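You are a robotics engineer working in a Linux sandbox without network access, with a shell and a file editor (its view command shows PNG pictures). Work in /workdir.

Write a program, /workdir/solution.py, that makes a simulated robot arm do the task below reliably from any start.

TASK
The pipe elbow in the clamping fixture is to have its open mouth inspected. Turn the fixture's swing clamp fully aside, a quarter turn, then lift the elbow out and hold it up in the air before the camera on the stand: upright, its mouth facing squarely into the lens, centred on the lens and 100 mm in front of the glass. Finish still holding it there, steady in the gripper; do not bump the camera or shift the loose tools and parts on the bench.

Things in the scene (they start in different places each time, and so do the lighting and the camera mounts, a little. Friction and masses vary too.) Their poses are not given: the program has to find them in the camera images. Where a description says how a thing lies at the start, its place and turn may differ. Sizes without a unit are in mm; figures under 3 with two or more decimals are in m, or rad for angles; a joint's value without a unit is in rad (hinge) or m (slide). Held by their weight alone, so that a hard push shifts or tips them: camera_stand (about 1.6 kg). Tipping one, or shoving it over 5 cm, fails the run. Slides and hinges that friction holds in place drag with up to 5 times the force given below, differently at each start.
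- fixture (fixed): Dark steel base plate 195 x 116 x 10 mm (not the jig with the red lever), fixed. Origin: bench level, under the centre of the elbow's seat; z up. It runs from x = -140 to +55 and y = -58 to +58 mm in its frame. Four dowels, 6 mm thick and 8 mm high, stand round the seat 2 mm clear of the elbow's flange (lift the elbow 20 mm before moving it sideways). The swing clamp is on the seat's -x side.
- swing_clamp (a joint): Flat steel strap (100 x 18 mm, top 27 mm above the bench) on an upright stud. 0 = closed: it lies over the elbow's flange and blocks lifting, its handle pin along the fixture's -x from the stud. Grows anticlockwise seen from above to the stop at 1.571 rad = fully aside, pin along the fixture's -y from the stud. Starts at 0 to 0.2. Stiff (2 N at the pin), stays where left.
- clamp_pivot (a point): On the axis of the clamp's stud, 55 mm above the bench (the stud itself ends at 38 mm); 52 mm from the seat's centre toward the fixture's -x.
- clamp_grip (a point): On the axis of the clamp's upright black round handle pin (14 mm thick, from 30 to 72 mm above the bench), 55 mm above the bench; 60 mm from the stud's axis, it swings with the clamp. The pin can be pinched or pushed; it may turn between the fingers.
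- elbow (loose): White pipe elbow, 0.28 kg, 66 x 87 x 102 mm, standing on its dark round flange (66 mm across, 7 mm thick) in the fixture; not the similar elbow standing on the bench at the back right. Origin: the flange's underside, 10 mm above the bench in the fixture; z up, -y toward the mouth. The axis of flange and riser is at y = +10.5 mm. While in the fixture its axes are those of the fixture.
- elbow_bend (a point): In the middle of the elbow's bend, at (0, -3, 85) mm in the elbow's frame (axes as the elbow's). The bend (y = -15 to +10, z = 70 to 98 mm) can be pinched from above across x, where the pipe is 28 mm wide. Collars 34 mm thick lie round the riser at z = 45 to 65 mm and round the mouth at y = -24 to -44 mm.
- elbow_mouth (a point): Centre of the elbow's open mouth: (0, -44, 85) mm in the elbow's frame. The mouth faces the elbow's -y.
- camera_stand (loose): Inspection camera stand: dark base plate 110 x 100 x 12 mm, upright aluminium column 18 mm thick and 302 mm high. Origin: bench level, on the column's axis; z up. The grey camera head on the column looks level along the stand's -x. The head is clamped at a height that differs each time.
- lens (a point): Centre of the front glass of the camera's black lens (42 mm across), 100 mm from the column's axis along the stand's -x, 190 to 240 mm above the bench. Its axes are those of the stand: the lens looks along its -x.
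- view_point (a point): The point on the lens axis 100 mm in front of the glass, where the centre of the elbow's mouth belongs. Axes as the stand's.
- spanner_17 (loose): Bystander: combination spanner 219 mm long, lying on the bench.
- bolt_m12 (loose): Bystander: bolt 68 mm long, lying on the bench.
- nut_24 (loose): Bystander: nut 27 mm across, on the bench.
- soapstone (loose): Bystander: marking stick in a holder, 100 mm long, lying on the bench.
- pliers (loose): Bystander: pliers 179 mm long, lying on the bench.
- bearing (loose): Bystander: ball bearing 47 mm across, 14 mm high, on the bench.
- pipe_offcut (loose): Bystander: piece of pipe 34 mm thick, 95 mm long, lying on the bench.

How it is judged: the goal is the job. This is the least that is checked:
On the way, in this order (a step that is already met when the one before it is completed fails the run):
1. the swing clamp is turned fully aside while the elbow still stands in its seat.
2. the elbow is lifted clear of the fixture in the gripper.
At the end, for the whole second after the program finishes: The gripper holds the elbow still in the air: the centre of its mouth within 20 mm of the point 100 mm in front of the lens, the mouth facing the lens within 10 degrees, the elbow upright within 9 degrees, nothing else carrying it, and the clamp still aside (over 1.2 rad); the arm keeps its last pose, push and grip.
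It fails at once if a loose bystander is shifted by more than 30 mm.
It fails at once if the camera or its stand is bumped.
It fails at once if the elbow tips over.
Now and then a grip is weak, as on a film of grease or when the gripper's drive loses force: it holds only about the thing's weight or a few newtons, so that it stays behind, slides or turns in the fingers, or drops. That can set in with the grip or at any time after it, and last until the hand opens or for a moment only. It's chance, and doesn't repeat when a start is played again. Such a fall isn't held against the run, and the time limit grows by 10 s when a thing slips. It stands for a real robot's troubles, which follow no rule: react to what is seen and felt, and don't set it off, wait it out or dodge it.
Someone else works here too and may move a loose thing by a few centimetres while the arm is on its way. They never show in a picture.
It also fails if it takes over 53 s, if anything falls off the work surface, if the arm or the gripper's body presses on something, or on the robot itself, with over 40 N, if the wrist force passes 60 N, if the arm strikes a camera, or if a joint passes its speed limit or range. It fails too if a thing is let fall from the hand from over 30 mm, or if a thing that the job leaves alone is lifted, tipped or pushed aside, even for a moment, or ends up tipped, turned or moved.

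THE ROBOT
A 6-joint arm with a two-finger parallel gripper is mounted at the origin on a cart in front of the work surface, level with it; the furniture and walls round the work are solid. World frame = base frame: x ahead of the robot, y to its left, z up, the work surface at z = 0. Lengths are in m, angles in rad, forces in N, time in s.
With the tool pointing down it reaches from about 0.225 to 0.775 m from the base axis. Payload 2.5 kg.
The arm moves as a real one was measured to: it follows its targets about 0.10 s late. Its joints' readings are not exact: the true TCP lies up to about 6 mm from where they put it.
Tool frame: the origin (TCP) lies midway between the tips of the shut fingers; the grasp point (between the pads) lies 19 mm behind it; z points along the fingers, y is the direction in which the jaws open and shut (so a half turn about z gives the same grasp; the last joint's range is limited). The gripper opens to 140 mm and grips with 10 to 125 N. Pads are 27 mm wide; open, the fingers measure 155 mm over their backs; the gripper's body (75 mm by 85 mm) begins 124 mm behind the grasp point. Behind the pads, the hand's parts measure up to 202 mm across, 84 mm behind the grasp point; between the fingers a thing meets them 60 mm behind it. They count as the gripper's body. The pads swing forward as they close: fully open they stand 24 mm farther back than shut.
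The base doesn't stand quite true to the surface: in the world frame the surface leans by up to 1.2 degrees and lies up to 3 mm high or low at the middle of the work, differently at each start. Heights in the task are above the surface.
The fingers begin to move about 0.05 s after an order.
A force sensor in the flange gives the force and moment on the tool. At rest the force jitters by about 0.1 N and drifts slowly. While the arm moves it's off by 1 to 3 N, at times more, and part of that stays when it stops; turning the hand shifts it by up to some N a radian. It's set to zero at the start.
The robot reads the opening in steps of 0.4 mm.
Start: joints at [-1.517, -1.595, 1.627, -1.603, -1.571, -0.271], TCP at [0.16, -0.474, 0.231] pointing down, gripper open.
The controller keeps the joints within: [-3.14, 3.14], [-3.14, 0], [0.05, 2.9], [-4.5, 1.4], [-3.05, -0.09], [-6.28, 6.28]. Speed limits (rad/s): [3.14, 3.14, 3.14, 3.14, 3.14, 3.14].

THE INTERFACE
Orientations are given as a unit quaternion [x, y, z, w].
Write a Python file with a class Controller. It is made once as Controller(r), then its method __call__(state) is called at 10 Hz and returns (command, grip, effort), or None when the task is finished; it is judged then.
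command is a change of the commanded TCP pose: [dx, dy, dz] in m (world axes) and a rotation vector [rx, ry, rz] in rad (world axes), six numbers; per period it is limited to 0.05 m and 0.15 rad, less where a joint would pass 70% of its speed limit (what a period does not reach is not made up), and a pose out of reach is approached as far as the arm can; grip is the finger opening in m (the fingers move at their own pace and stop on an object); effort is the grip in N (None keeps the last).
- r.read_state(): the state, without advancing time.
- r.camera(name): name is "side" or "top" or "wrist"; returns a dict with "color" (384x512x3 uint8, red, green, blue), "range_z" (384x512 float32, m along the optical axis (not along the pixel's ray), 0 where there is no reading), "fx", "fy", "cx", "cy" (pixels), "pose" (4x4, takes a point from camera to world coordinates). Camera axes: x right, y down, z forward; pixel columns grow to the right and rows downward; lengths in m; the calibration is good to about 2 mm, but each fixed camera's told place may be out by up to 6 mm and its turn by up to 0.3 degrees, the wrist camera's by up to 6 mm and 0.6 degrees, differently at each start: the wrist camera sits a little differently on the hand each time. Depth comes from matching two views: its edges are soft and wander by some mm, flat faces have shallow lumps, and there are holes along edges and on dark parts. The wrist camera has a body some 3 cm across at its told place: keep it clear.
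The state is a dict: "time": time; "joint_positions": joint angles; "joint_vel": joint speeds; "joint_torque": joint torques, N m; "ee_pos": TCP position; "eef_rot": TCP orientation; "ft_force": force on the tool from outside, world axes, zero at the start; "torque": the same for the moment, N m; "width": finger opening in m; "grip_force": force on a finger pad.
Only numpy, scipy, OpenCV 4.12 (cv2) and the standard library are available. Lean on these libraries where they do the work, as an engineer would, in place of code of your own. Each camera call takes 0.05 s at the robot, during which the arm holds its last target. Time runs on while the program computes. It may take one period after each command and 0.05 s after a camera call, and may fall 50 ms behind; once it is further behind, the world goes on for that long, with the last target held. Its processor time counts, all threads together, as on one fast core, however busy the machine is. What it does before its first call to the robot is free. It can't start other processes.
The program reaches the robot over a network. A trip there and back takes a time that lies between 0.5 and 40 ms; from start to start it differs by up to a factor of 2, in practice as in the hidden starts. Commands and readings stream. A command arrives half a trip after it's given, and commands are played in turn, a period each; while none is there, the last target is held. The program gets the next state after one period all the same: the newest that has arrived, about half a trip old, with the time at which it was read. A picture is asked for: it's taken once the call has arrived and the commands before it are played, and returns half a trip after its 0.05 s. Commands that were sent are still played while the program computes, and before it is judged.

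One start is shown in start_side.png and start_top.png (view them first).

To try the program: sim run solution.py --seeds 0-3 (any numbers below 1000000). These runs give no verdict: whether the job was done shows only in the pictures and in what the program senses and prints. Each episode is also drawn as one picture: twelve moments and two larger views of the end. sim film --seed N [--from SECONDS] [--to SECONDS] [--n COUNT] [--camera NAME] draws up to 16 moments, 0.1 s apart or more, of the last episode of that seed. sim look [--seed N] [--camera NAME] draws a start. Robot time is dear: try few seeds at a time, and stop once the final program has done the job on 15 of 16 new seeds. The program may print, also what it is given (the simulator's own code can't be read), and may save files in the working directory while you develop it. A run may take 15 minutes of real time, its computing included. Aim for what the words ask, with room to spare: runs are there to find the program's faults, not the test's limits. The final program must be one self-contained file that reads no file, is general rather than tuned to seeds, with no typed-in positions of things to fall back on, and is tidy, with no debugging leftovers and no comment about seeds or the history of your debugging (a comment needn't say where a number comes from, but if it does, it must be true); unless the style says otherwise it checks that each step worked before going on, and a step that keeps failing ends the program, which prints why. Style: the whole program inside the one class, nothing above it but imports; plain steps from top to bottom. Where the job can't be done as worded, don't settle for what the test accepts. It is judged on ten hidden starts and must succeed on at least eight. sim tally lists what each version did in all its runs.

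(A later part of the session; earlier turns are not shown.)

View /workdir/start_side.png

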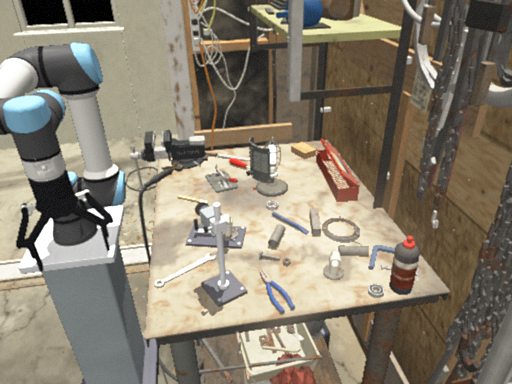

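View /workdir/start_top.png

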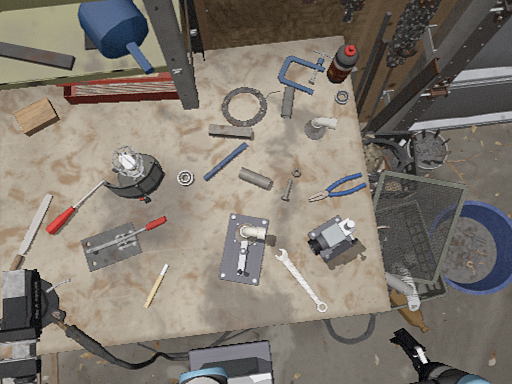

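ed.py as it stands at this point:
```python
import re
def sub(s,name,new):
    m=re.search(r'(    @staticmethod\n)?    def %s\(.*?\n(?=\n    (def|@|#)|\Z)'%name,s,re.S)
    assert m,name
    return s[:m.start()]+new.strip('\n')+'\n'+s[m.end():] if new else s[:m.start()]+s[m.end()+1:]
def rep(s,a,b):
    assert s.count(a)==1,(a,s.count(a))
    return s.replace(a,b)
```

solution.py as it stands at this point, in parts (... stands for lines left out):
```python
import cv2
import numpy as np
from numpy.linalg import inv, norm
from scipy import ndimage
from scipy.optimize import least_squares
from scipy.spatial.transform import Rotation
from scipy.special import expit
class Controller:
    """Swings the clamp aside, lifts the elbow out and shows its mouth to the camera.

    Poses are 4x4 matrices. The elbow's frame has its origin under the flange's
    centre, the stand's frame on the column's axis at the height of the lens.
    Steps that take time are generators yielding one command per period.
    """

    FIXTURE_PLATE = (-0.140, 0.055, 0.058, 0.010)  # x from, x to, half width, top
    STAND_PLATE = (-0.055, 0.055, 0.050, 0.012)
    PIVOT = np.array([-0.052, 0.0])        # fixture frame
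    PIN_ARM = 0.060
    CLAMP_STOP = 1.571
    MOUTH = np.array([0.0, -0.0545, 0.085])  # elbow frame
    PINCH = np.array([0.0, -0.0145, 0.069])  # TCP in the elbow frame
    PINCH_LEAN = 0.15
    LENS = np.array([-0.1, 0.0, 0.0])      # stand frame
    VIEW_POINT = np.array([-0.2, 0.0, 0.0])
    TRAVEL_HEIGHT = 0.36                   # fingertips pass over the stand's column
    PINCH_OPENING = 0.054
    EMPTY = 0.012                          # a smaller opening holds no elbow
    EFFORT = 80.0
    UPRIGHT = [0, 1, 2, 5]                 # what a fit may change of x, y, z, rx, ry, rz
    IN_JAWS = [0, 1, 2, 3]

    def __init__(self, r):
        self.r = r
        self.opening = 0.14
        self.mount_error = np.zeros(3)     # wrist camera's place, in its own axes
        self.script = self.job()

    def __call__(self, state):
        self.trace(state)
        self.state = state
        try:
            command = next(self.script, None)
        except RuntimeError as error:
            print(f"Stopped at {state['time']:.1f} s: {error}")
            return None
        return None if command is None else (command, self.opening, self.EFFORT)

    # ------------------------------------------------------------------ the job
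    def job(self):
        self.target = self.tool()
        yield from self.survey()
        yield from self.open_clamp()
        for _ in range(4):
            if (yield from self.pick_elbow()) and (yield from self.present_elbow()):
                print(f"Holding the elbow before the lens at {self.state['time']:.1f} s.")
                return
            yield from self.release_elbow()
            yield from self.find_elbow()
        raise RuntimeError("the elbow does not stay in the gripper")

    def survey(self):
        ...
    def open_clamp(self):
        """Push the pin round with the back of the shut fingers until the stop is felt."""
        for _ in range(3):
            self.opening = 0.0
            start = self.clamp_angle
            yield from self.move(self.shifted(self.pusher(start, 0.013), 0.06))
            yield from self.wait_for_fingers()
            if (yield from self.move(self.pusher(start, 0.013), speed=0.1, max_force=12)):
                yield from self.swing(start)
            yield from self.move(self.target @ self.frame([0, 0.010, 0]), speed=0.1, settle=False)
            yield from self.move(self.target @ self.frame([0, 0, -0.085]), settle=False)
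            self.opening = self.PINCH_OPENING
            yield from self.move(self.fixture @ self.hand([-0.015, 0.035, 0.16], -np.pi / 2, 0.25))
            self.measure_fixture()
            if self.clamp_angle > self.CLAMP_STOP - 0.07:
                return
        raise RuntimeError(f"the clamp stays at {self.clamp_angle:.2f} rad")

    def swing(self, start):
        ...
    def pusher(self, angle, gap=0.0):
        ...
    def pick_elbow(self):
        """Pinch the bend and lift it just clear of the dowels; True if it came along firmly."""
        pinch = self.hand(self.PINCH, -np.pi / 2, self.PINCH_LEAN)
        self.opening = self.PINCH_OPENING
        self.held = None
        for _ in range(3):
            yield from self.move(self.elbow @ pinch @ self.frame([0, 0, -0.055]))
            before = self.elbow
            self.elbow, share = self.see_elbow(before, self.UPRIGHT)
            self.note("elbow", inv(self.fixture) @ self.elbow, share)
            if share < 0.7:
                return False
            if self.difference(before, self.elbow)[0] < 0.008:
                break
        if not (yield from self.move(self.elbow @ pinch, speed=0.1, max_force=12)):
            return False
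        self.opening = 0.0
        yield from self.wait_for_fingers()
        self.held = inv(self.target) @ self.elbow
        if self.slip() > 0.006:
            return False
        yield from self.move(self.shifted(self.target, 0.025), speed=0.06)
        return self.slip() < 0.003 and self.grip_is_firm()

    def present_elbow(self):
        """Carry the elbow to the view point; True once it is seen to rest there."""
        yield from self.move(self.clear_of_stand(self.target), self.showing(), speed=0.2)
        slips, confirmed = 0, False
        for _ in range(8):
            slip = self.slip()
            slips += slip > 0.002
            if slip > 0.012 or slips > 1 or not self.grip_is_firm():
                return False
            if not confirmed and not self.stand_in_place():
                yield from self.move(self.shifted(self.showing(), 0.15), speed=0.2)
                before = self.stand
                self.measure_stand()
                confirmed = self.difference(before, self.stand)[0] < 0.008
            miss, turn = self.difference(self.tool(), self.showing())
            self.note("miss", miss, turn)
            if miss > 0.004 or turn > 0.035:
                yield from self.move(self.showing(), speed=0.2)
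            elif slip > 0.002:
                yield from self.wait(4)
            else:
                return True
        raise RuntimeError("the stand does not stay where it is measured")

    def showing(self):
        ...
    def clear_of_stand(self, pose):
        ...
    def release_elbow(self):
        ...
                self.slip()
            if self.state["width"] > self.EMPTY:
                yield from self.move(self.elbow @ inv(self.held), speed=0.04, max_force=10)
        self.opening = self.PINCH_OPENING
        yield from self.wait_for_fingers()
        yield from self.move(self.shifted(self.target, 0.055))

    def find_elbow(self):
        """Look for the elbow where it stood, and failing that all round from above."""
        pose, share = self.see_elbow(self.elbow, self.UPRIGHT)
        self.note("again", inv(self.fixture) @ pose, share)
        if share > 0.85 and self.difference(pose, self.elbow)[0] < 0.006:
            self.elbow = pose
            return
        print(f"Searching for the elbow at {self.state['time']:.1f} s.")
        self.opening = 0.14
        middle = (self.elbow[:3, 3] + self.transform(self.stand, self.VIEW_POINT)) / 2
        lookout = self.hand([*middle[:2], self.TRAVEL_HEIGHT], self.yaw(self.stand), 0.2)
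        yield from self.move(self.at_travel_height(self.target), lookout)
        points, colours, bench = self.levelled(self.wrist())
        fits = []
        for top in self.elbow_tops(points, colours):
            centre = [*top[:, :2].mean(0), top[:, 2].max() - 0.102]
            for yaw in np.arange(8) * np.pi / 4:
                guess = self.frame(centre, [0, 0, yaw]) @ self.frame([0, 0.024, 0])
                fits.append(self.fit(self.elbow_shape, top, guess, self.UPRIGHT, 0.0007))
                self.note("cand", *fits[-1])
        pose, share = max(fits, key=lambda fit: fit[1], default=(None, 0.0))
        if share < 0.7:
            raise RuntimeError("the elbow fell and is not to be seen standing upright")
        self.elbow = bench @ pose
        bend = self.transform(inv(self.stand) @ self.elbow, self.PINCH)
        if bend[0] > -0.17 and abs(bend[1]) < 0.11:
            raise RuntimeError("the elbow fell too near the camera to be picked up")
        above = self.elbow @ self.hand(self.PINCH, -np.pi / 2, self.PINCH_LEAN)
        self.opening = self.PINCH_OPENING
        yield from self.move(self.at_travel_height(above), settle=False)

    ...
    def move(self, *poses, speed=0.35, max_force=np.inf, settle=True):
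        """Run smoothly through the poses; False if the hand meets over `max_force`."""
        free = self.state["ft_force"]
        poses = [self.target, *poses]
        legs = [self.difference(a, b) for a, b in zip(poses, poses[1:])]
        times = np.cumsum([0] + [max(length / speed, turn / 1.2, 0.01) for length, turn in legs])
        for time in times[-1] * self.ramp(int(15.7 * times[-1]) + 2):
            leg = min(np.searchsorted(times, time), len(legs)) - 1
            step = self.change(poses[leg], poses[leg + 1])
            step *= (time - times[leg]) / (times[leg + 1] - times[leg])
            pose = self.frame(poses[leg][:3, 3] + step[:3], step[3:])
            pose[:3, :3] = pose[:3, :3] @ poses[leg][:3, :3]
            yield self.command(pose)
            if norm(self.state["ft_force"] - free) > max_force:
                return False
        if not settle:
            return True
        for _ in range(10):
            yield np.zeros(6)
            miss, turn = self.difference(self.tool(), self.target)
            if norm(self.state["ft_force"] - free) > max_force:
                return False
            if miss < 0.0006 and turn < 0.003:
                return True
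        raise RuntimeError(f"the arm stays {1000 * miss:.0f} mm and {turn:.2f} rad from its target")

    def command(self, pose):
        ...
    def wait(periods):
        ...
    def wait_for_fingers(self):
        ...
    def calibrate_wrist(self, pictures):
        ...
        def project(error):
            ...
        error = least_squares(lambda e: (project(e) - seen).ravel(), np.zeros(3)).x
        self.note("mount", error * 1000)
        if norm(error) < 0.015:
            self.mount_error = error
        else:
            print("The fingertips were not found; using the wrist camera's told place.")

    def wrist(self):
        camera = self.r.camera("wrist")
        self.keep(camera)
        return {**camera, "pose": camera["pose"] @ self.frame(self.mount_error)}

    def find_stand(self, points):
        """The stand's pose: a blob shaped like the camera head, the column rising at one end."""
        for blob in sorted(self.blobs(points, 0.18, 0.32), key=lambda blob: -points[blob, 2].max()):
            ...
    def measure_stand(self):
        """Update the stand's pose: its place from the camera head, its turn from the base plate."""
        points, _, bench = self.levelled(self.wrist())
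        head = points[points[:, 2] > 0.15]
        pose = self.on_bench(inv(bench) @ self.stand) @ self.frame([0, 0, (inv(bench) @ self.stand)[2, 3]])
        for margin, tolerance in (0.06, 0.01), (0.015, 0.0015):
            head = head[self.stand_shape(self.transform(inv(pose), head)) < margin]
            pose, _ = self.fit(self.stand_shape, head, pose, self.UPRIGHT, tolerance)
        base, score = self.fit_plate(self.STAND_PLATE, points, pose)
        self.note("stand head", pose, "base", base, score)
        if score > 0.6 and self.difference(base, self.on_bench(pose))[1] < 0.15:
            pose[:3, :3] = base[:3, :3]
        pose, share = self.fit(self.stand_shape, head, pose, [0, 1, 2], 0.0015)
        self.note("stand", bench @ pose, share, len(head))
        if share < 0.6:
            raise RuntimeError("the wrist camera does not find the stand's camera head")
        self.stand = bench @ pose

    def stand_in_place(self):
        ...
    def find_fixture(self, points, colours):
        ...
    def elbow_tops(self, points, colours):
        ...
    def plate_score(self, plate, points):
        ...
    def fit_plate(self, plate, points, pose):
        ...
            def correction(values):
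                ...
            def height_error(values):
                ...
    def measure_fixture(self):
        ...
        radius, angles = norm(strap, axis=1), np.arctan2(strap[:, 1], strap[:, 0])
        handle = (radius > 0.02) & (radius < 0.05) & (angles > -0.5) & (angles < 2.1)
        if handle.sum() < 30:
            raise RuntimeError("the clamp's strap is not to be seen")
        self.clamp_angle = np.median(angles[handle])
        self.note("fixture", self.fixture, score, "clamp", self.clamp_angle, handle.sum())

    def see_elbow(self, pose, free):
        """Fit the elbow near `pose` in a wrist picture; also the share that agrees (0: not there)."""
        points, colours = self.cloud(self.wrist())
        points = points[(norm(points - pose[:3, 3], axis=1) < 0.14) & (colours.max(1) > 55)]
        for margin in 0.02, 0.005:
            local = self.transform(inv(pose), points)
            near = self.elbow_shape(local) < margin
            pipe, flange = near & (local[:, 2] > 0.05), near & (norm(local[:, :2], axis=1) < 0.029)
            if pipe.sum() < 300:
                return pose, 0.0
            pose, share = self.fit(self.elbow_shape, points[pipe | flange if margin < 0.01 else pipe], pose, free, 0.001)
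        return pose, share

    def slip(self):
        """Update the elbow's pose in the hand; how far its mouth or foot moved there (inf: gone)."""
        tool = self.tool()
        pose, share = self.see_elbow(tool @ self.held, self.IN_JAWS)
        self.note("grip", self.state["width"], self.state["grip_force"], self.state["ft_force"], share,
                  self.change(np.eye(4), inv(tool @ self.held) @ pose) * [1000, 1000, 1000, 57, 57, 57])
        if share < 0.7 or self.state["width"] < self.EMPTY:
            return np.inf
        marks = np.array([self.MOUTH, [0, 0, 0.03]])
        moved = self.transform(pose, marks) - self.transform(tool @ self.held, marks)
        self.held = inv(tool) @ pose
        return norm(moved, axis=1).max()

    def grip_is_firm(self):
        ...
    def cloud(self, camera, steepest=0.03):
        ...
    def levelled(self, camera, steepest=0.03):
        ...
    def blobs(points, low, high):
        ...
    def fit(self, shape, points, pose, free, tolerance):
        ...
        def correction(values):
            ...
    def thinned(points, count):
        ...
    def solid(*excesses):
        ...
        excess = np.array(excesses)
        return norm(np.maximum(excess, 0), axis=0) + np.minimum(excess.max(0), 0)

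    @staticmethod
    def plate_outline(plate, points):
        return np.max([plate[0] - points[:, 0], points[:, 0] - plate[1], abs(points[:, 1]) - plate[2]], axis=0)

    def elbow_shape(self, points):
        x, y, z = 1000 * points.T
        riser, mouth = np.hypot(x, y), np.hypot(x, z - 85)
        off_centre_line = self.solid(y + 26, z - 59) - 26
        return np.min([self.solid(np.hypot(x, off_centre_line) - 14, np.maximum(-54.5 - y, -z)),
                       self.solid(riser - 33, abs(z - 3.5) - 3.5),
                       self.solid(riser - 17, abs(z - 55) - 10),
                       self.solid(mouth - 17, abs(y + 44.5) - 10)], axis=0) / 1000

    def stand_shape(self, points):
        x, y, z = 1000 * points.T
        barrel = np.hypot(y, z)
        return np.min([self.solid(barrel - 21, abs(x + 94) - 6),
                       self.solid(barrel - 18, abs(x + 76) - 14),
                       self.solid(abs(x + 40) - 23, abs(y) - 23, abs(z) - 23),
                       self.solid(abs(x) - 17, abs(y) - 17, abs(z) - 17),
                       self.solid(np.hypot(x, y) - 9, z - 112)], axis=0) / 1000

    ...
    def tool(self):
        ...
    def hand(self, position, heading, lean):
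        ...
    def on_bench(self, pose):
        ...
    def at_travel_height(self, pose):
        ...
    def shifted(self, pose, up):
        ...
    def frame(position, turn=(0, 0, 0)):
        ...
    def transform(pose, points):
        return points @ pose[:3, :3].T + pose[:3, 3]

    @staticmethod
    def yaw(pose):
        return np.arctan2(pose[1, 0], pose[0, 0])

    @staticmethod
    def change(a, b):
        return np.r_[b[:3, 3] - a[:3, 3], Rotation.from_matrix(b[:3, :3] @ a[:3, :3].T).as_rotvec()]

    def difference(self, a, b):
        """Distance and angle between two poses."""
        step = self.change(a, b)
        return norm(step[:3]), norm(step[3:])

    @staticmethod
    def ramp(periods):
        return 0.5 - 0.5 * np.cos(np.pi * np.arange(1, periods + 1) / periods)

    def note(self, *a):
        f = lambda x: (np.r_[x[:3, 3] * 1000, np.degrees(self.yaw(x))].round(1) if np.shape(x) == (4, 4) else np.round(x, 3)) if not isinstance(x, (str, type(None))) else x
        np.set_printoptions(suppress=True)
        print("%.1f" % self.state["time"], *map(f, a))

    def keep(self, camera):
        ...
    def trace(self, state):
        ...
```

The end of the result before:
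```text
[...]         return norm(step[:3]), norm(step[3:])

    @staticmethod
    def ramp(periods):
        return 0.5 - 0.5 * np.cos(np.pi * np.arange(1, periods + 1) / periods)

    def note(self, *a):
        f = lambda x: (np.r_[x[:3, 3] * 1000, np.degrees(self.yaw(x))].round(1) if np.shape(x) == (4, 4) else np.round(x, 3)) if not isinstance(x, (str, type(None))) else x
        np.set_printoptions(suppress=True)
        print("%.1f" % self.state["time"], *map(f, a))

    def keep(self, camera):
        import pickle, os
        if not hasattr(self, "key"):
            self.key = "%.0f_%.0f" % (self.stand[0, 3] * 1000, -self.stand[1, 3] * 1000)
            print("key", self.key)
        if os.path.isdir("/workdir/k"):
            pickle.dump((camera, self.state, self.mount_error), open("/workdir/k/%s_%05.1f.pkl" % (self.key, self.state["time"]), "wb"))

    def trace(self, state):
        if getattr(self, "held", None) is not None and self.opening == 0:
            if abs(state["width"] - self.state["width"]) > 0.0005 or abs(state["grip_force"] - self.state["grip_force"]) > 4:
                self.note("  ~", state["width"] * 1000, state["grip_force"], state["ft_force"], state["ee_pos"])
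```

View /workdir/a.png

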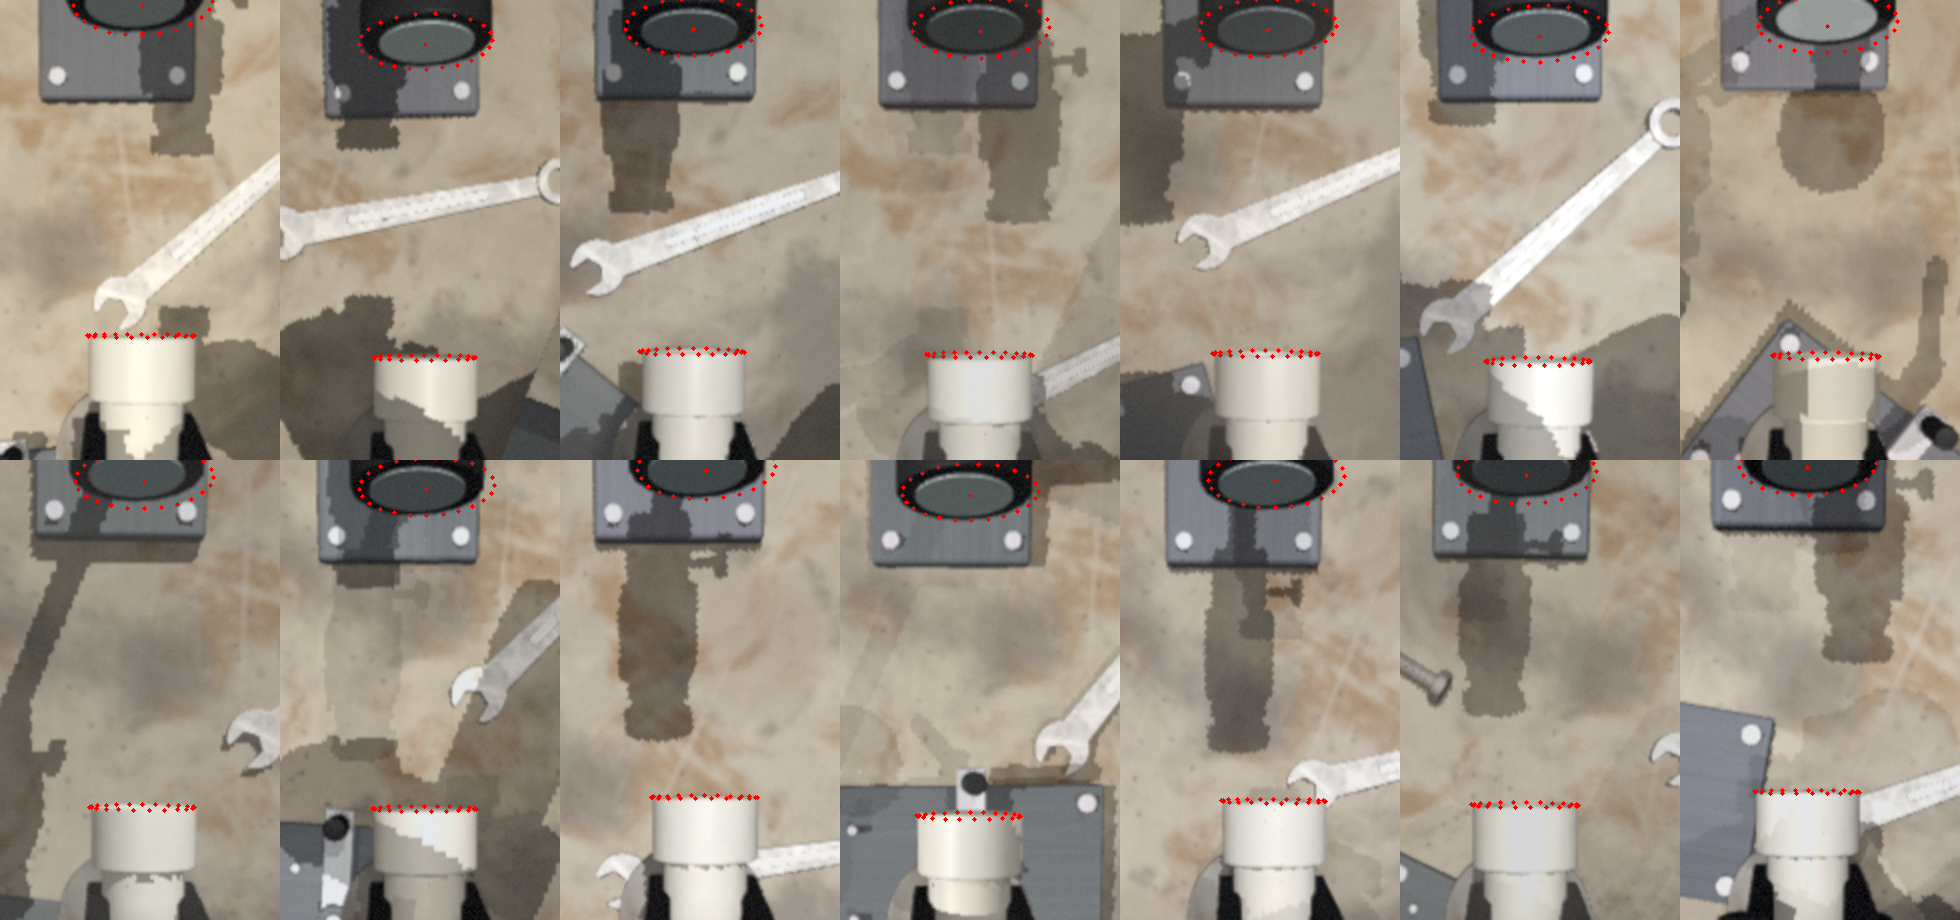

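```bash
cd /workdir; cp solution.py dev_solution.py; python3 - <<'E'
from ed import *
import re
s=open('solution.py').read()
s=s[:s.index('\n    def note(')]
s=rep(s,'''        self.note("grip", self.state["width"], self.state["grip_force"], self.state["ft_force"], share,
                  self.change(np.eye(4), inv(tool @ self.held) @ pose) * [1000, 1000, 1000, 57, 57, 57])
''','')
s=re.sub(r' *self\.(note|keep|trace)\(.*\n','',s)
a=s.index('    FIXTURE_PLATE =');b=s.index('    def __call__')
s=s[:a]+'''    FIXTURE_PLATE = (-0.140, 0.055, 0.058, 0.010)  # x from, x to, half width, top
    STAND_PLATE = (-0.055, 0.055, 0.050, 0.012)
    PIVOT = np.array([-0.052, 0.0])                # in the fixture's frame
    PIN_ARM = 0.060
    CLAMP_STOP = 1.571
    MOUTH = np.array([0.0, -0.0545, 0.085])        # in the elbow's frame
    PINCH = np.array([0.0, -0.0145, 0.069])        # the TCP in the elbow's frame
    LENS = np.array([-0.1, 0.0, 0.0])              # in the stand's frame
    VIEW_POINT = np.array([-0.2, 0.0, 0.0])
    TRAVEL_HEIGHT = 0.36                           # the fingertips pass over the stand's column
    PINCH_OPENING = 0.054
    EMPTY = 0.012                                  # a smaller opening holds no elbow
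    EFFORT = 80.0
    UPRIGHT = [0, 1, 2, 5]                         # which of x, y, z, rx, ry, rz a fit may change
    IN_JAWS = [0, 1, 2, 3]

    def __init__(self, r):
        self.r = r
        self.state = None
        self.target = None                         # commanded pose of the hand
        self.opening = 0.14                        # commanded opening of the fingers
        self.mount_error = np.zeros(3)             # of the wrist camera, in its own axes
        self.stand = self.fixture = self.elbow = self.clamp_angle = None
        self.held = None                           # the elbow's pose in the hand
        self.pinch = self.hand(self.PINCH, -np.pi / 2, 0.15)
        self.script = self.job()

'''+s[b:]
s=rep(s,"        pinch = self.hand(self.PINCH, -np.pi / 2, self.PINCH_LEAN)\n","")
s=s.replace("self.elbow @ pinch","self.elbow @ self.pinch")
s=rep(s,"        above = self.elbow @ self.hand(self.PINCH, -np.pi / 2, self.PINCH_LEAN)\n","")
s=rep(s,"self.at_travel_height(above)","self.at_travel_height(self.elbow @ self.pinch)")
s=rep(s,"self.CLAMP_STOP - 0.07:\n","self.CLAMP_STOP - 0.05:\n                print(f\"The clamp is aside, at {self.clamp_angle:.2f} rad.\")\n")
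s=rep(s,"            slips += slip > 0.002\n","""            if slip > 0.002:
                print(f"The elbow slipped by {1000 * slip:.0f} mm.")
                slips += 1
""")
s=rep(s,"            if not confirmed and not self.stand_in_place():\n","            if not confirmed and not self.stand_in_place():\n                print(\"The stand is not where it was; measuring it again.\")\n")
s=rep(s,'''        raise RuntimeError(f"the arm stays {1000 * miss:.0f} mm and {turn:.2f} rad from its target")
''','''        if miss > 0.003 or turn > 0.02:
            raise RuntimeError(f"the arm stays {1000 * miss:.0f} mm and {turn:.2f} rad from its target")
        return True
''')
s=rep(s,'''        pose = self.on_bench(inv(bench) @ self.stand) @ self.frame([0, 0, (inv(bench) @ self.stand)[2, 3]])
''','''        pose = inv(bench) @ self.stand
        pose = self.shifted(self.on_bench(pose), pose[2, 3])
''')
s=rep(s,'''            pose, share = self.fit(self.elbow_shape, points[pipe | flange if margin < 0.01 else pipe], pose, free, 0.001)
''','''            chosen = pipe | flange if with_flange else pipe
            pose, share = self.fit(self.elbow_shape, points[chosen], pose, free, 0.001)
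''')
s=rep(s,"for margin in 0.02, 0.005:","for margin, with_flange in (0.02, False), (0.005, True):")
s=rep(s,"how far its mouth or foot moved","how far its mouth or riser moved")
s=rep(s,"    def elbow_shape(self, points):\n",'    def elbow_shape(self, points):\n        """Bent pipe, flange and the two collars."""\n')
s=rep(s,"    def stand_shape(self, points):\n",'    def stand_shape(self, points):\n        """Lens rim, barrel, camera head, clamp block and column."""\n')
s=rep(s,"    def change(a, b):\n",'    def change(a, b):\n        """The command that takes pose a to pose b."""\n')
s=rep(s,"    def ramp(periods):\n",'    def ramp(periods):\n        """Shares of a way, one per period, starting and ending gently."""\n')
s=rep(s,"    def wrist(self):\n",'    def wrist(self):\n        """A wrist picture with the corrected camera pose."""\n')
open('solution.py','w').write(s)
E
grep -n "note\|keep(\|trace\|pickle\|seed\|PINCH_LEAN" solution.py; python3 -m py_compile solution.py; awk 'length>120' solution.py; sim run solution.py --seeds 200-207 | cut -c1-230
```

```text
seed 200: ran (21.02 s)
  peaks (forces smoothed over 0.04 s; joint_speed as a share of its limit): {'wrist_N': 17.35, 'joint_speed': 0.45}
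  printed:
    The clamp is aside, at 1.57 rad.
    Holding the elbow before the lens at 19.5 s.
seed 201: ran (21.91 s)
  peaks (forces smoothed over 0.04 s; joint_speed as a share of its limit): {'wrist_N': 20.75, 'joint_speed': 0.37}
  printed:
    The clamp is aside, at 1.61 rad.
    The elbow slipped by 4 mm.
    Holding the elbow before the lens at 20.4 s.
seed 202: ran (20.92 s)
  peaks (forces smoothed over 0.04 s; joint_speed as a share of its limit): {'wrist_N': 12.37, 'joint_speed': 0.33}
  printed:
    The clamp is aside, at 1.59 rad.
    Holding the elbow before the lens at 19.4 s.
seed 203: ran (21.28 s)
  peaks (forces smoothed over 0.04 s; joint_speed as a share of its limit): {'wrist_N': 19.35, 'joint_speed': 0.5}
  printed:
    The clamp is aside, at 1.59 rad.
    Holding the elbow before the lens at 19.8 s.
seed 204: ran (20.28 s)
  peaks (forces smoothed over 0.04 s; joint_speed as a share of its limit): {'wrist_N': 23.1, 'joint_speed': 0.37}
  printed:
    The clamp is aside, at 1.57 rad.
    Holding the elbow before the lens at 18.8 s.
seed 205: ran (38.13 s, 0.21 s of it while the program computed)
  peaks (forces smoothed over 0.04 s; joint_speed as a share of its limit): {'wrist_N': 19.22, 'joint_speed': 0.36}
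  printed:
    The clamp is aside, at 1.58 rad.
    The elbow slipped by inf mm.
    Searching for the elbow at 22.1 s.
    The elbow is not held firmly at 28.5 s; setting it down.
    Holding the elbow before the lens at 36.6 s.
seed 206: ran (21.42 s)
  peaks (forces smoothed over 0.04 s; joint_speed as a share of its limit): {'wrist_N': 21.66, 'joint_speed': 0.35}
  printed:
    The clamp is aside, at 1.58 rad.
    Holding the elbow before the lens at 19.9 s.
seed 207: ran (29.89 s)
  peaks (forces smoothed over 0.04 s; joint_speed as a share of its limit): {'wrist_N': 22.44, 'joint_speed': 0.35}; upsets: ['camera_stand was moved 16 mm at 8.2 s']
  printed:
    The clamp is aside, at 1.59 rad.
    The elbow is not held firmly at 17.6 s; setting it down.
    The stand is not where it was; measuring it again.
    Holding the elbow before the lens at 28.4 s.
seed 200 drawn, picture: /workdir/pics/film_77_200.png
seed 201 drawn, picture: /workdir/pics/film_77_201.png
seed 202 drawn, picture: /workdir/pics/film_77_202.png
seed 203 drawn, picture: /workdir/pics/film_77_203.png
seed 204 drawn, picture: /workdir/pics/film_77_204.png
seed 205 drawn, picture: /workdir/pics/film_77_205.png
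seed 206 drawn, picture: /workdir/pics/film_77_206.png
seed 207 drawn, picture: /workdir/pics/film_77_207.png
8 run
```

```bash
cd /workdir; sim film --seed 205 --from 17.2 --to 32 --n 16 --camera wrist
```

View /workdir/pics/film_77_205.png

```text
picture: /workdir/pics/part_0_205.png
```

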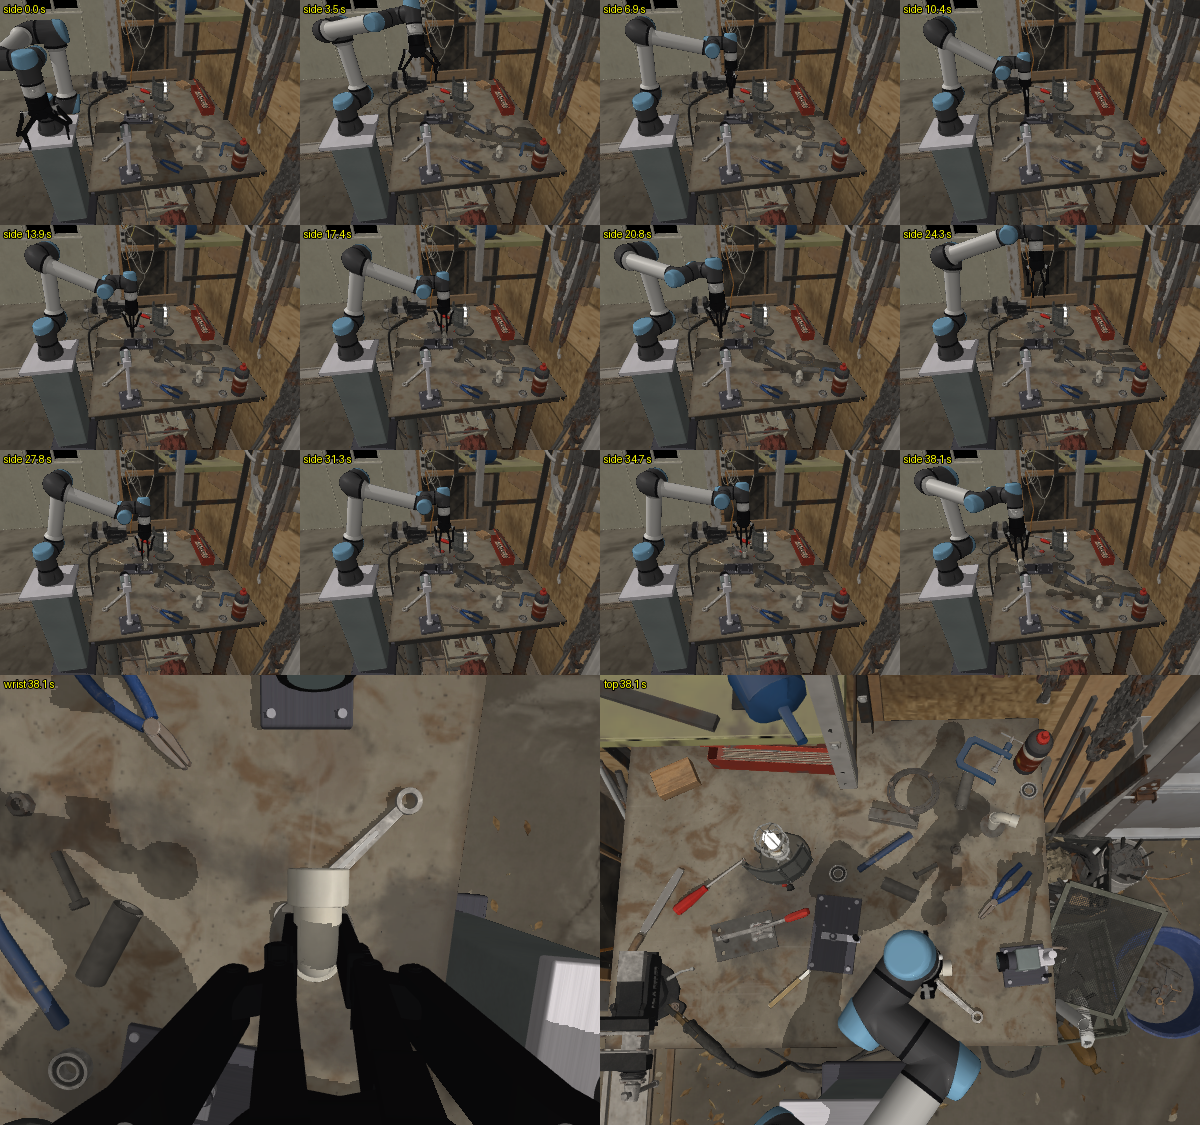

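View /workdir/pics/part_0_205.png

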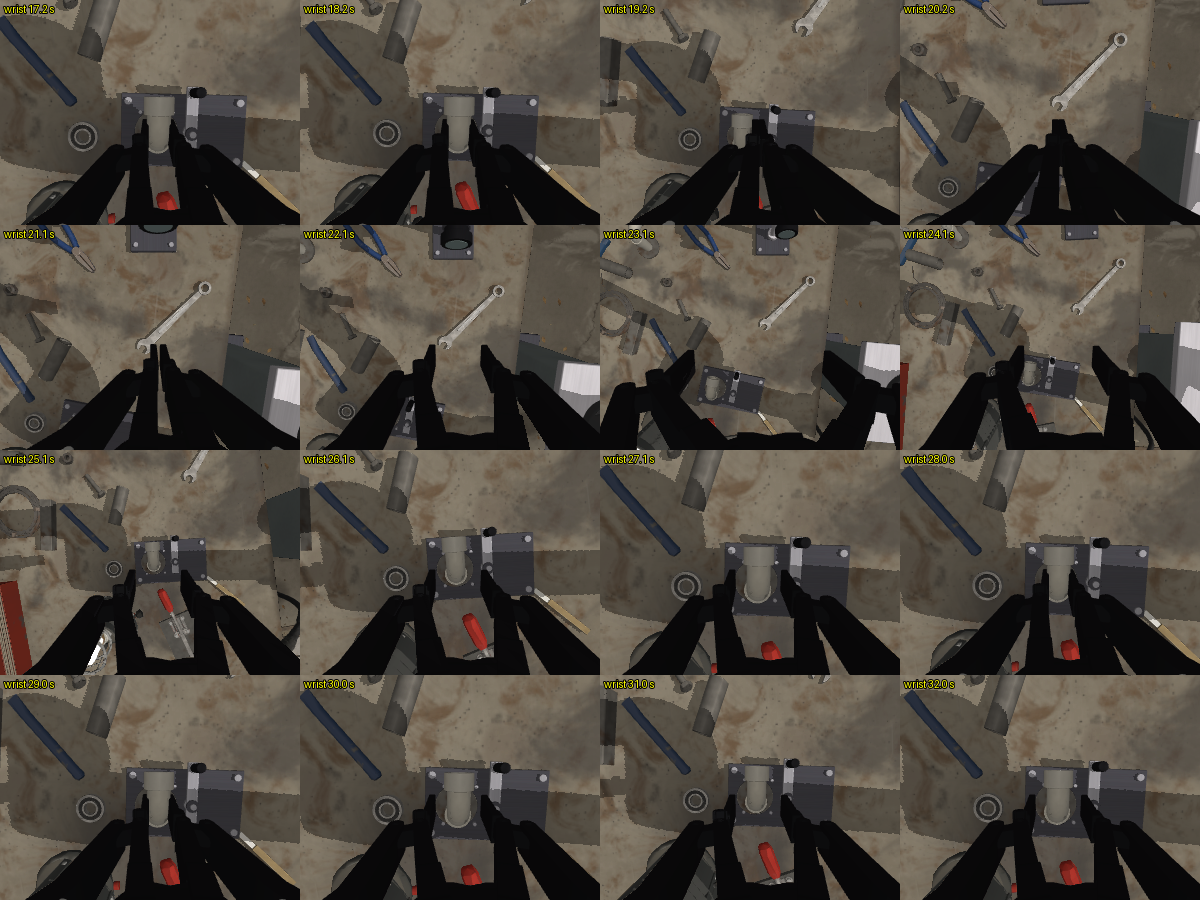

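```bash
cd /workdir; python3 - <<'E'
from ed import *
s=open('solution.py').read()
s=sub(s,'find_elbow','''
    def find_elbow(self):
        """Look for the elbow where it stood, and failing that from above both ends of its way."""
        pose, share = self.see_elbow(self.elbow, self.UPRIGHT)
        if share > 0.85 and self.difference(pose, self.elbow)[0] < 0.006:
            self.elbow = pose
            return
        print(f"Searching for the elbow at {self.state['time']:.1f} s.")
        self.opening = 0.14
        for place in self.elbow[:3, 3], self.transform(self.stand, self.VIEW_POINT):
            lookout = self.at_travel_height(self.hand(place - 0.08 * self.stand[:3, 0], self.yaw(self.stand), 0.2))
            yield from self.move(self.at_travel_height(self.target), lookout)
            pose, share = self.spot_elbow()
            if share > 0.7:
                break
        else:
            raise RuntimeError("the elbow fell and is not to be seen standing upright")
        self.elbow = pose
        bend = self.transform(inv(self.stand) @ self.elbow, self.PINCH)
        if bend[0] > -0.17 and abs(bend[1]) < 0.11:
            raise RuntimeError("the elbow fell too near the camera to be picked up")
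        self.opening = self.PINCH_OPENING
        yield from self.move(self.at_travel_height(self.elbow @ self.pinch), settle=False)
''')
s=rep(s,"    def see_elbow(",'''    def spot_elbow(self):
        """The best fit of a standing elbow anywhere in a wrist picture, and the share that agrees."""
        points, colours, bench = self.levelled(self.wrist())
        fits = []
        for top in self.elbow_tops(points, colours):
            centre = [*top[:, :2].mean(0), top[:, 2].max() - 0.102]
            for yaw in np.arange(8) * np.pi / 4:
                guess = self.frame(centre, [0, 0, yaw]) @ self.frame([0, 0.024, 0])
                pose, share = self.fit(self.elbow_shape, top, guess, self.UPRIGHT, 0.0007)
                fits.append((bench @ pose, share))
        return max(fits, key=lambda fit: fit[1], default=(None, 0.0))

    def see_elbow(''')
s=rep(s,'''print(f"The elbow slipped by {1000 * slip:.0f} mm.")''','''print(f"The elbow slipped by {1000 * slip:.0f} mm." if slip < np.inf else "The elbow is lost.")''')
open('solution.py','w').write(s)
E
(sed 's/^class Controller/class Base/' solution.py; sed -n '/^class Controller(Base)/,$p' dev1.py) > dev3.py; sim run dev3.py --seeds 30 | cut -c1-200; sim run solution.py --seeds 300-307 | grep -v "printed\|drawn" | cut -c1-230
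```

```text
seed 30: ran (41.95 s, 0.07 s of it while the program computed)
  peaks (forces smoothed over 0.04 s; joint_speed as a share of its limit): {'wrist_N': 21.42, 'joint_speed': 0.47}
  printed:
    The clamp is aside, at 1.60 rad.
    The elbow is not held firmly at 17.6 s; setting it down.
    Searching for the elbow at 29.9 s.
    Holding the elbow before the lens at 40.5 s.
seed 30 drawn, picture: /workdir/pics/film_78_30.png
1 run
seed 300: ran (25.21 s)
  peaks (forces smoothed over 0.04 s; joint_speed as a share of its limit): {'wrist_N': 23.85, 'joint_speed': 0.45}; upsets: ['camera_stand was moved 15 mm at 10.5 s']
    The clamp is aside, at 1.61 rad.
    The stand is not where it was; measuring it again.
    Holding the elbow before the lens at 23.7 s.
seed 301: ran (21.1 s)
  peaks (forces smoothed over 0.04 s; joint_speed as a share of its limit): {'wrist_N': 17.95, 'joint_speed': 0.53}
    The clamp is aside, at 1.59 rad.
    Holding the elbow before the lens at 19.6 s.
seed 302: ran (24.21 s)
  peaks (forces smoothed over 0.04 s; joint_speed as a share of its limit): {'wrist_N': 24.3, 'joint_speed': 0.35}; upsets: ['camera_stand was moved 35 mm at 10.2 s']
    The clamp is aside, at 1.62 rad.
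    The stand is not where it was; measuring it again.
    Holding the elbow before the lens at 22.7 s.
seed 303: ran (22.42 s)
  peaks (forces smoothed over 0.04 s; joint_speed as a share of its limit): {'wrist_N': 25.31, 'joint_speed': 0.35}
    The clamp is aside, at 1.55 rad.
    Holding the elbow before the lens at 20.9 s.
seed 304: ran (21.53 s)
  peaks (forces smoothed over 0.04 s; joint_speed as a share of its limit): {'wrist_N': 20.52, 'joint_speed': 0.36}
    The clamp is aside, at 1.61 rad.
    Holding the elbow before the lens at 20.0 s.
seed 305: ran (24.61 s)
  peaks (forces smoothed over 0.04 s; joint_speed as a share of its limit): {'wrist_N': 26.28, 'joint_speed': 0.35}; upsets: ['camera_stand was moved 32 mm at 10.1 s']
    The clamp is aside, at 1.59 rad.
    The stand is not where it was; measuring it again.
    Holding the elbow before the lens at 23.1 s.
seed 306: ran (21.79 s)
  peaks (forces smoothed over 0.04 s; joint_speed as a share of its limit): {'wrist_N': 22.99, 'joint_speed': 0.43}
    The clamp is aside, at 1.60 rad.
    Holding the elbow before the lens at 20.3 s.
seed 307: ran (21.61 s)
  peaks (forces smoothed over 0.04 s; joint_speed as a share of its limit): {'wrist_N': 17.41, 'joint_speed': 0.35}
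    The clamp is aside, at 1.61 rad.
    The elbow slipped by 5 mm.
    Holding the elbow before the lens at 20.1 s.
8 run
```

```bash
cd /workdir; sim run solution.py --seeds 308-315 | grep -v "printed\|drawn" | cut -c1-230; python3 - <<'E'
import cv2,glob,numpy as np
R=[]
for s in range(300,316):
    im=cv2.imread(glob.glob('pics/film_*_%d.png'%s)[0]);w=im[675:1000,170:470];t=im[825:1075,780:1080]
    w=cv2.convertScaleAbs(np.vstack([w,t]),alpha=1.4);cv2.putText(w,str(s),(5,20),0,.7,(0,255,255),2);R.append(cv2.resize(w,None,fx=.8,fy=.8))
cv2.imwrite('a.png',np.vstack([np.hstack(R[:8]),np.hstack(R[8:])]))
E
sim tally
```

View /workdir/a.png

```text
seed 308: ran (24.77 s)
  peaks (forces smoothed over 0.04 s; joint_speed as a share of its limit): {'wrist_N': 20.17, 'joint_speed': 0.35}; upsets: ['camera_stand was moved 21 mm at 9.2 s']
    The clamp is aside, at 1.59 rad.
    The stand is not where it was; measuring it again.
    Holding the elbow before the lens at 23.3 s.
seed 309: ran (22.31 s)
  peaks (forces smoothed over 0.04 s; joint_speed as a share of its limit): {'wrist_N': 22.82, 'joint_speed': 0.33}
    The clamp is aside, at 1.60 rad.
    Holding the elbow before the lens at 20.8 s.
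seed 310: ran (21.92 s)
  peaks (forces smoothed over 0.04 s; joint_speed as a share of its limit): {'wrist_N': 24.38, 'joint_speed': 0.36}
    The clamp is aside, at 1.58 rad.
    Holding the elbow before the lens at 20.4 s.
seed 311: ran (21.64 s)
  peaks (forces smoothed over 0.04 s; joint_speed as a share of its limit): {'wrist_N': 30.38, 'joint_speed': 0.33}
    The clamp is aside, at 1.57 rad.
    Holding the elbow before the lens at 20.2 s.
seed 312: ran (20.71 s)
  peaks (forces smoothed over 0.04 s; joint_speed as a share of its limit): {'wrist_N': 27.77, 'joint_speed': 0.44}
    The clamp is aside, at 1.59 rad.
    Holding the elbow before the lens at 19.2 s.
seed 313: ran (22.22 s)
  peaks (forces smoothed over 0.04 s; joint_speed as a share of its limit): {'wrist_N': 18.91, 'joint_speed': 0.37}
    The clamp is aside, at 1.60 rad.
    Holding the elbow before the lens at 20.7 s.
seed 314: ran (24.41 s)
  peaks (forces smoothed over 0.04 s; joint_speed as a share of its limit): {'wrist_N': 29.1, 'joint_speed': 0.43}; upsets: ['camera_stand was moved 18 mm at 10.6 s']
    The clamp is aside, at 1.59 rad.
    The stand is not where it was; measuring it again.
    Holding the elbow before the lens at 22.9 s.
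seed 315: ran (21.15 s)
  peaks (forces smoothed over 0.04 s; joint_speed as a share of its limit): {'wrist_N': 18.28, 'joint_speed': 0.34}
    The clamp is aside, at 1.56 rad.
    Holding the elbow before the lens at 19.7 s.
8 run
version 1, grab.py: 6 runs, on seeds 0-5; peak wrist force 0 N, highest fall 0 mm, largest shift of a thing to be left alone 0 mm
version 2, explore.py: 3 runs, on seeds 0-2; peak wrist force 2 N, highest fall 0 mm, largest shift of a thing to be left alone 0 mm
version 3, solution.py: 2 runs, on seeds 0-1; peak wrist force 60 N, highest fall 0 mm, largest shift of a thing to be left alone 0 mm
version 4, solution.py: 2 runs, on seeds 0-1; peak wrist force 23 N, highest fall 0 mm, largest shift of a thing to be left alone 0 mm
version 5, solution.py: 8 runs, on seeds 2-9; peak wrist force 29 N, highest fall 0 mm, largest shift of a thing to be left alone 0 mm
version 6, dev1.py: 2 runs, on seeds 10-11; peak wrist force 21 N, highest fall 0 mm, largest shift of a thing to be left alone 0 mm
version 7, dev2.py: 30 runs, on seeds 100-129; peak wrist force 0 N, highest fall 0 mm, largest shift of a thing to be left alone 0 mm
version 8, dev1.py: 2 runs, on seeds 12-13; peak wrist force 24 N, highest fall 0 mm, largest shift of a thing to be left alone 0 mm
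version 9, solution.py: 14 runs, on seeds 14-27; peak wrist force 27 N, highest fall 0 mm, largest shift of a thing to be left alone 0 mm
version 10, solution.py: 8 runs, on seeds 200-207; peak wrist force 23 N, highest fall 1 mm, largest shift of a thing to be left alone 0 mm
version 11, dev3.py: 1 runs, on seeds 30; peak wrist force 21 N, highest fall 0 mm, largest shift of a thing to be left alone 0 mm
version 12, solution.py as it stands: 16 runs, on seeds 300-315; peak wrist force 30 N, highest fall 0 mm, largest shift of a thing to be left alone 0 mm
```

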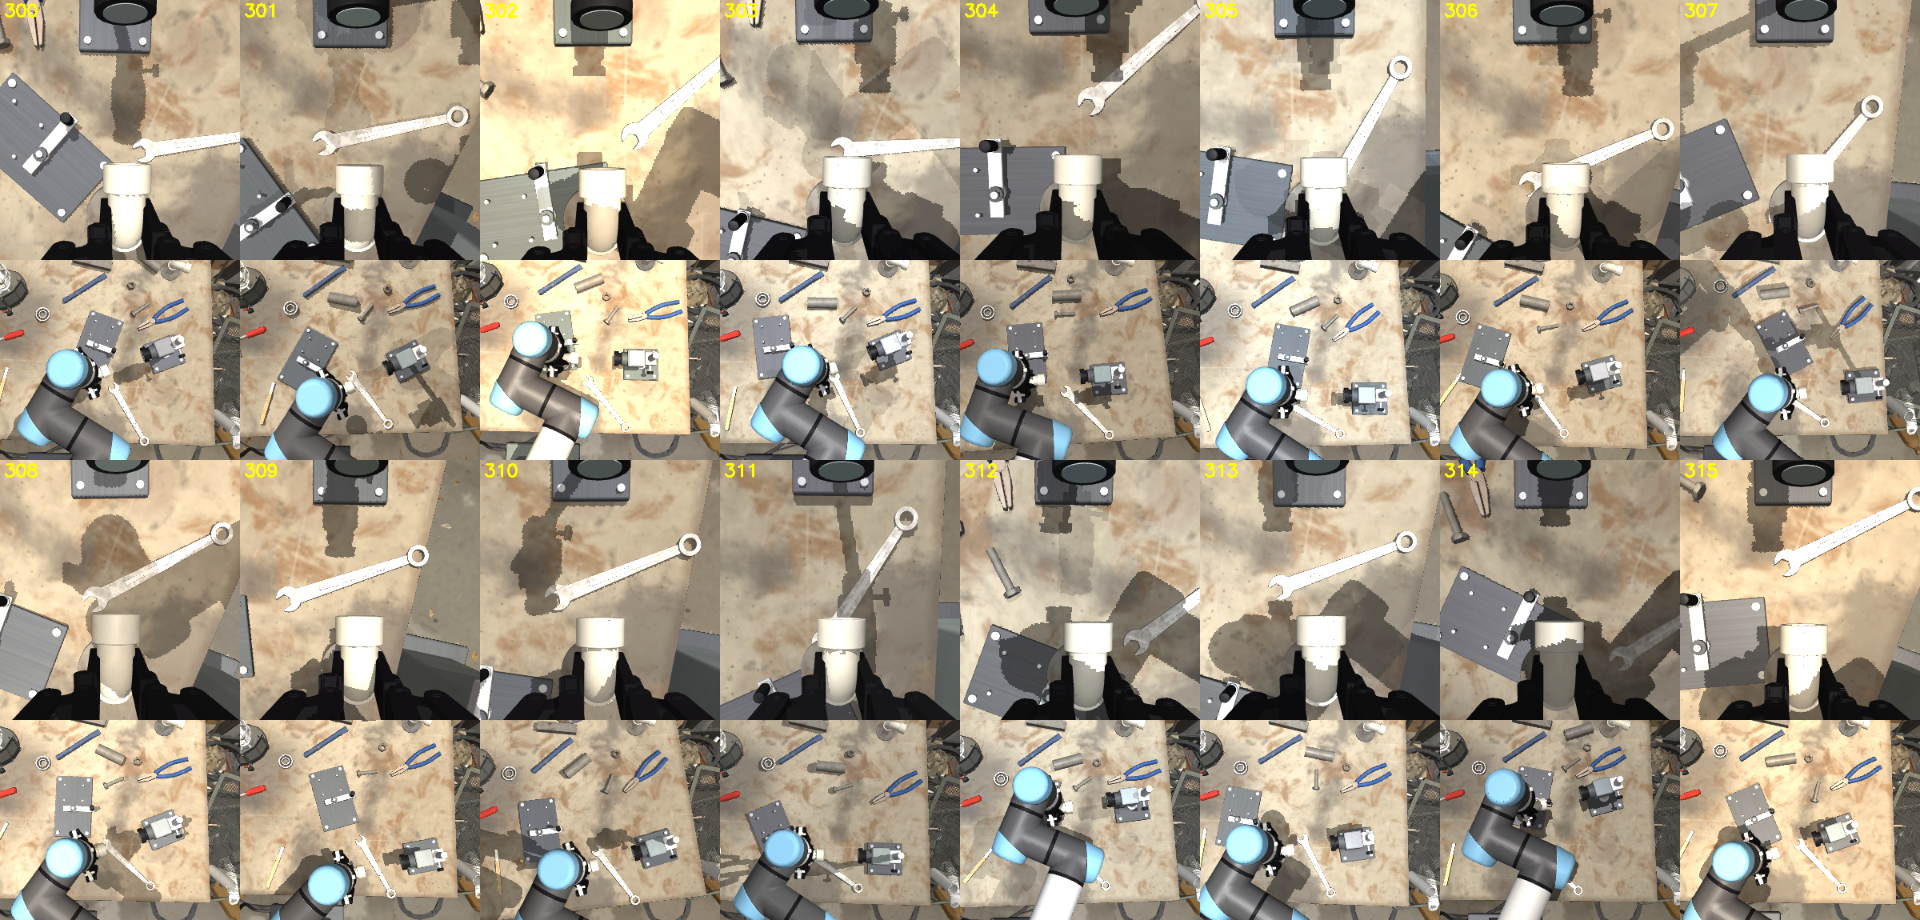

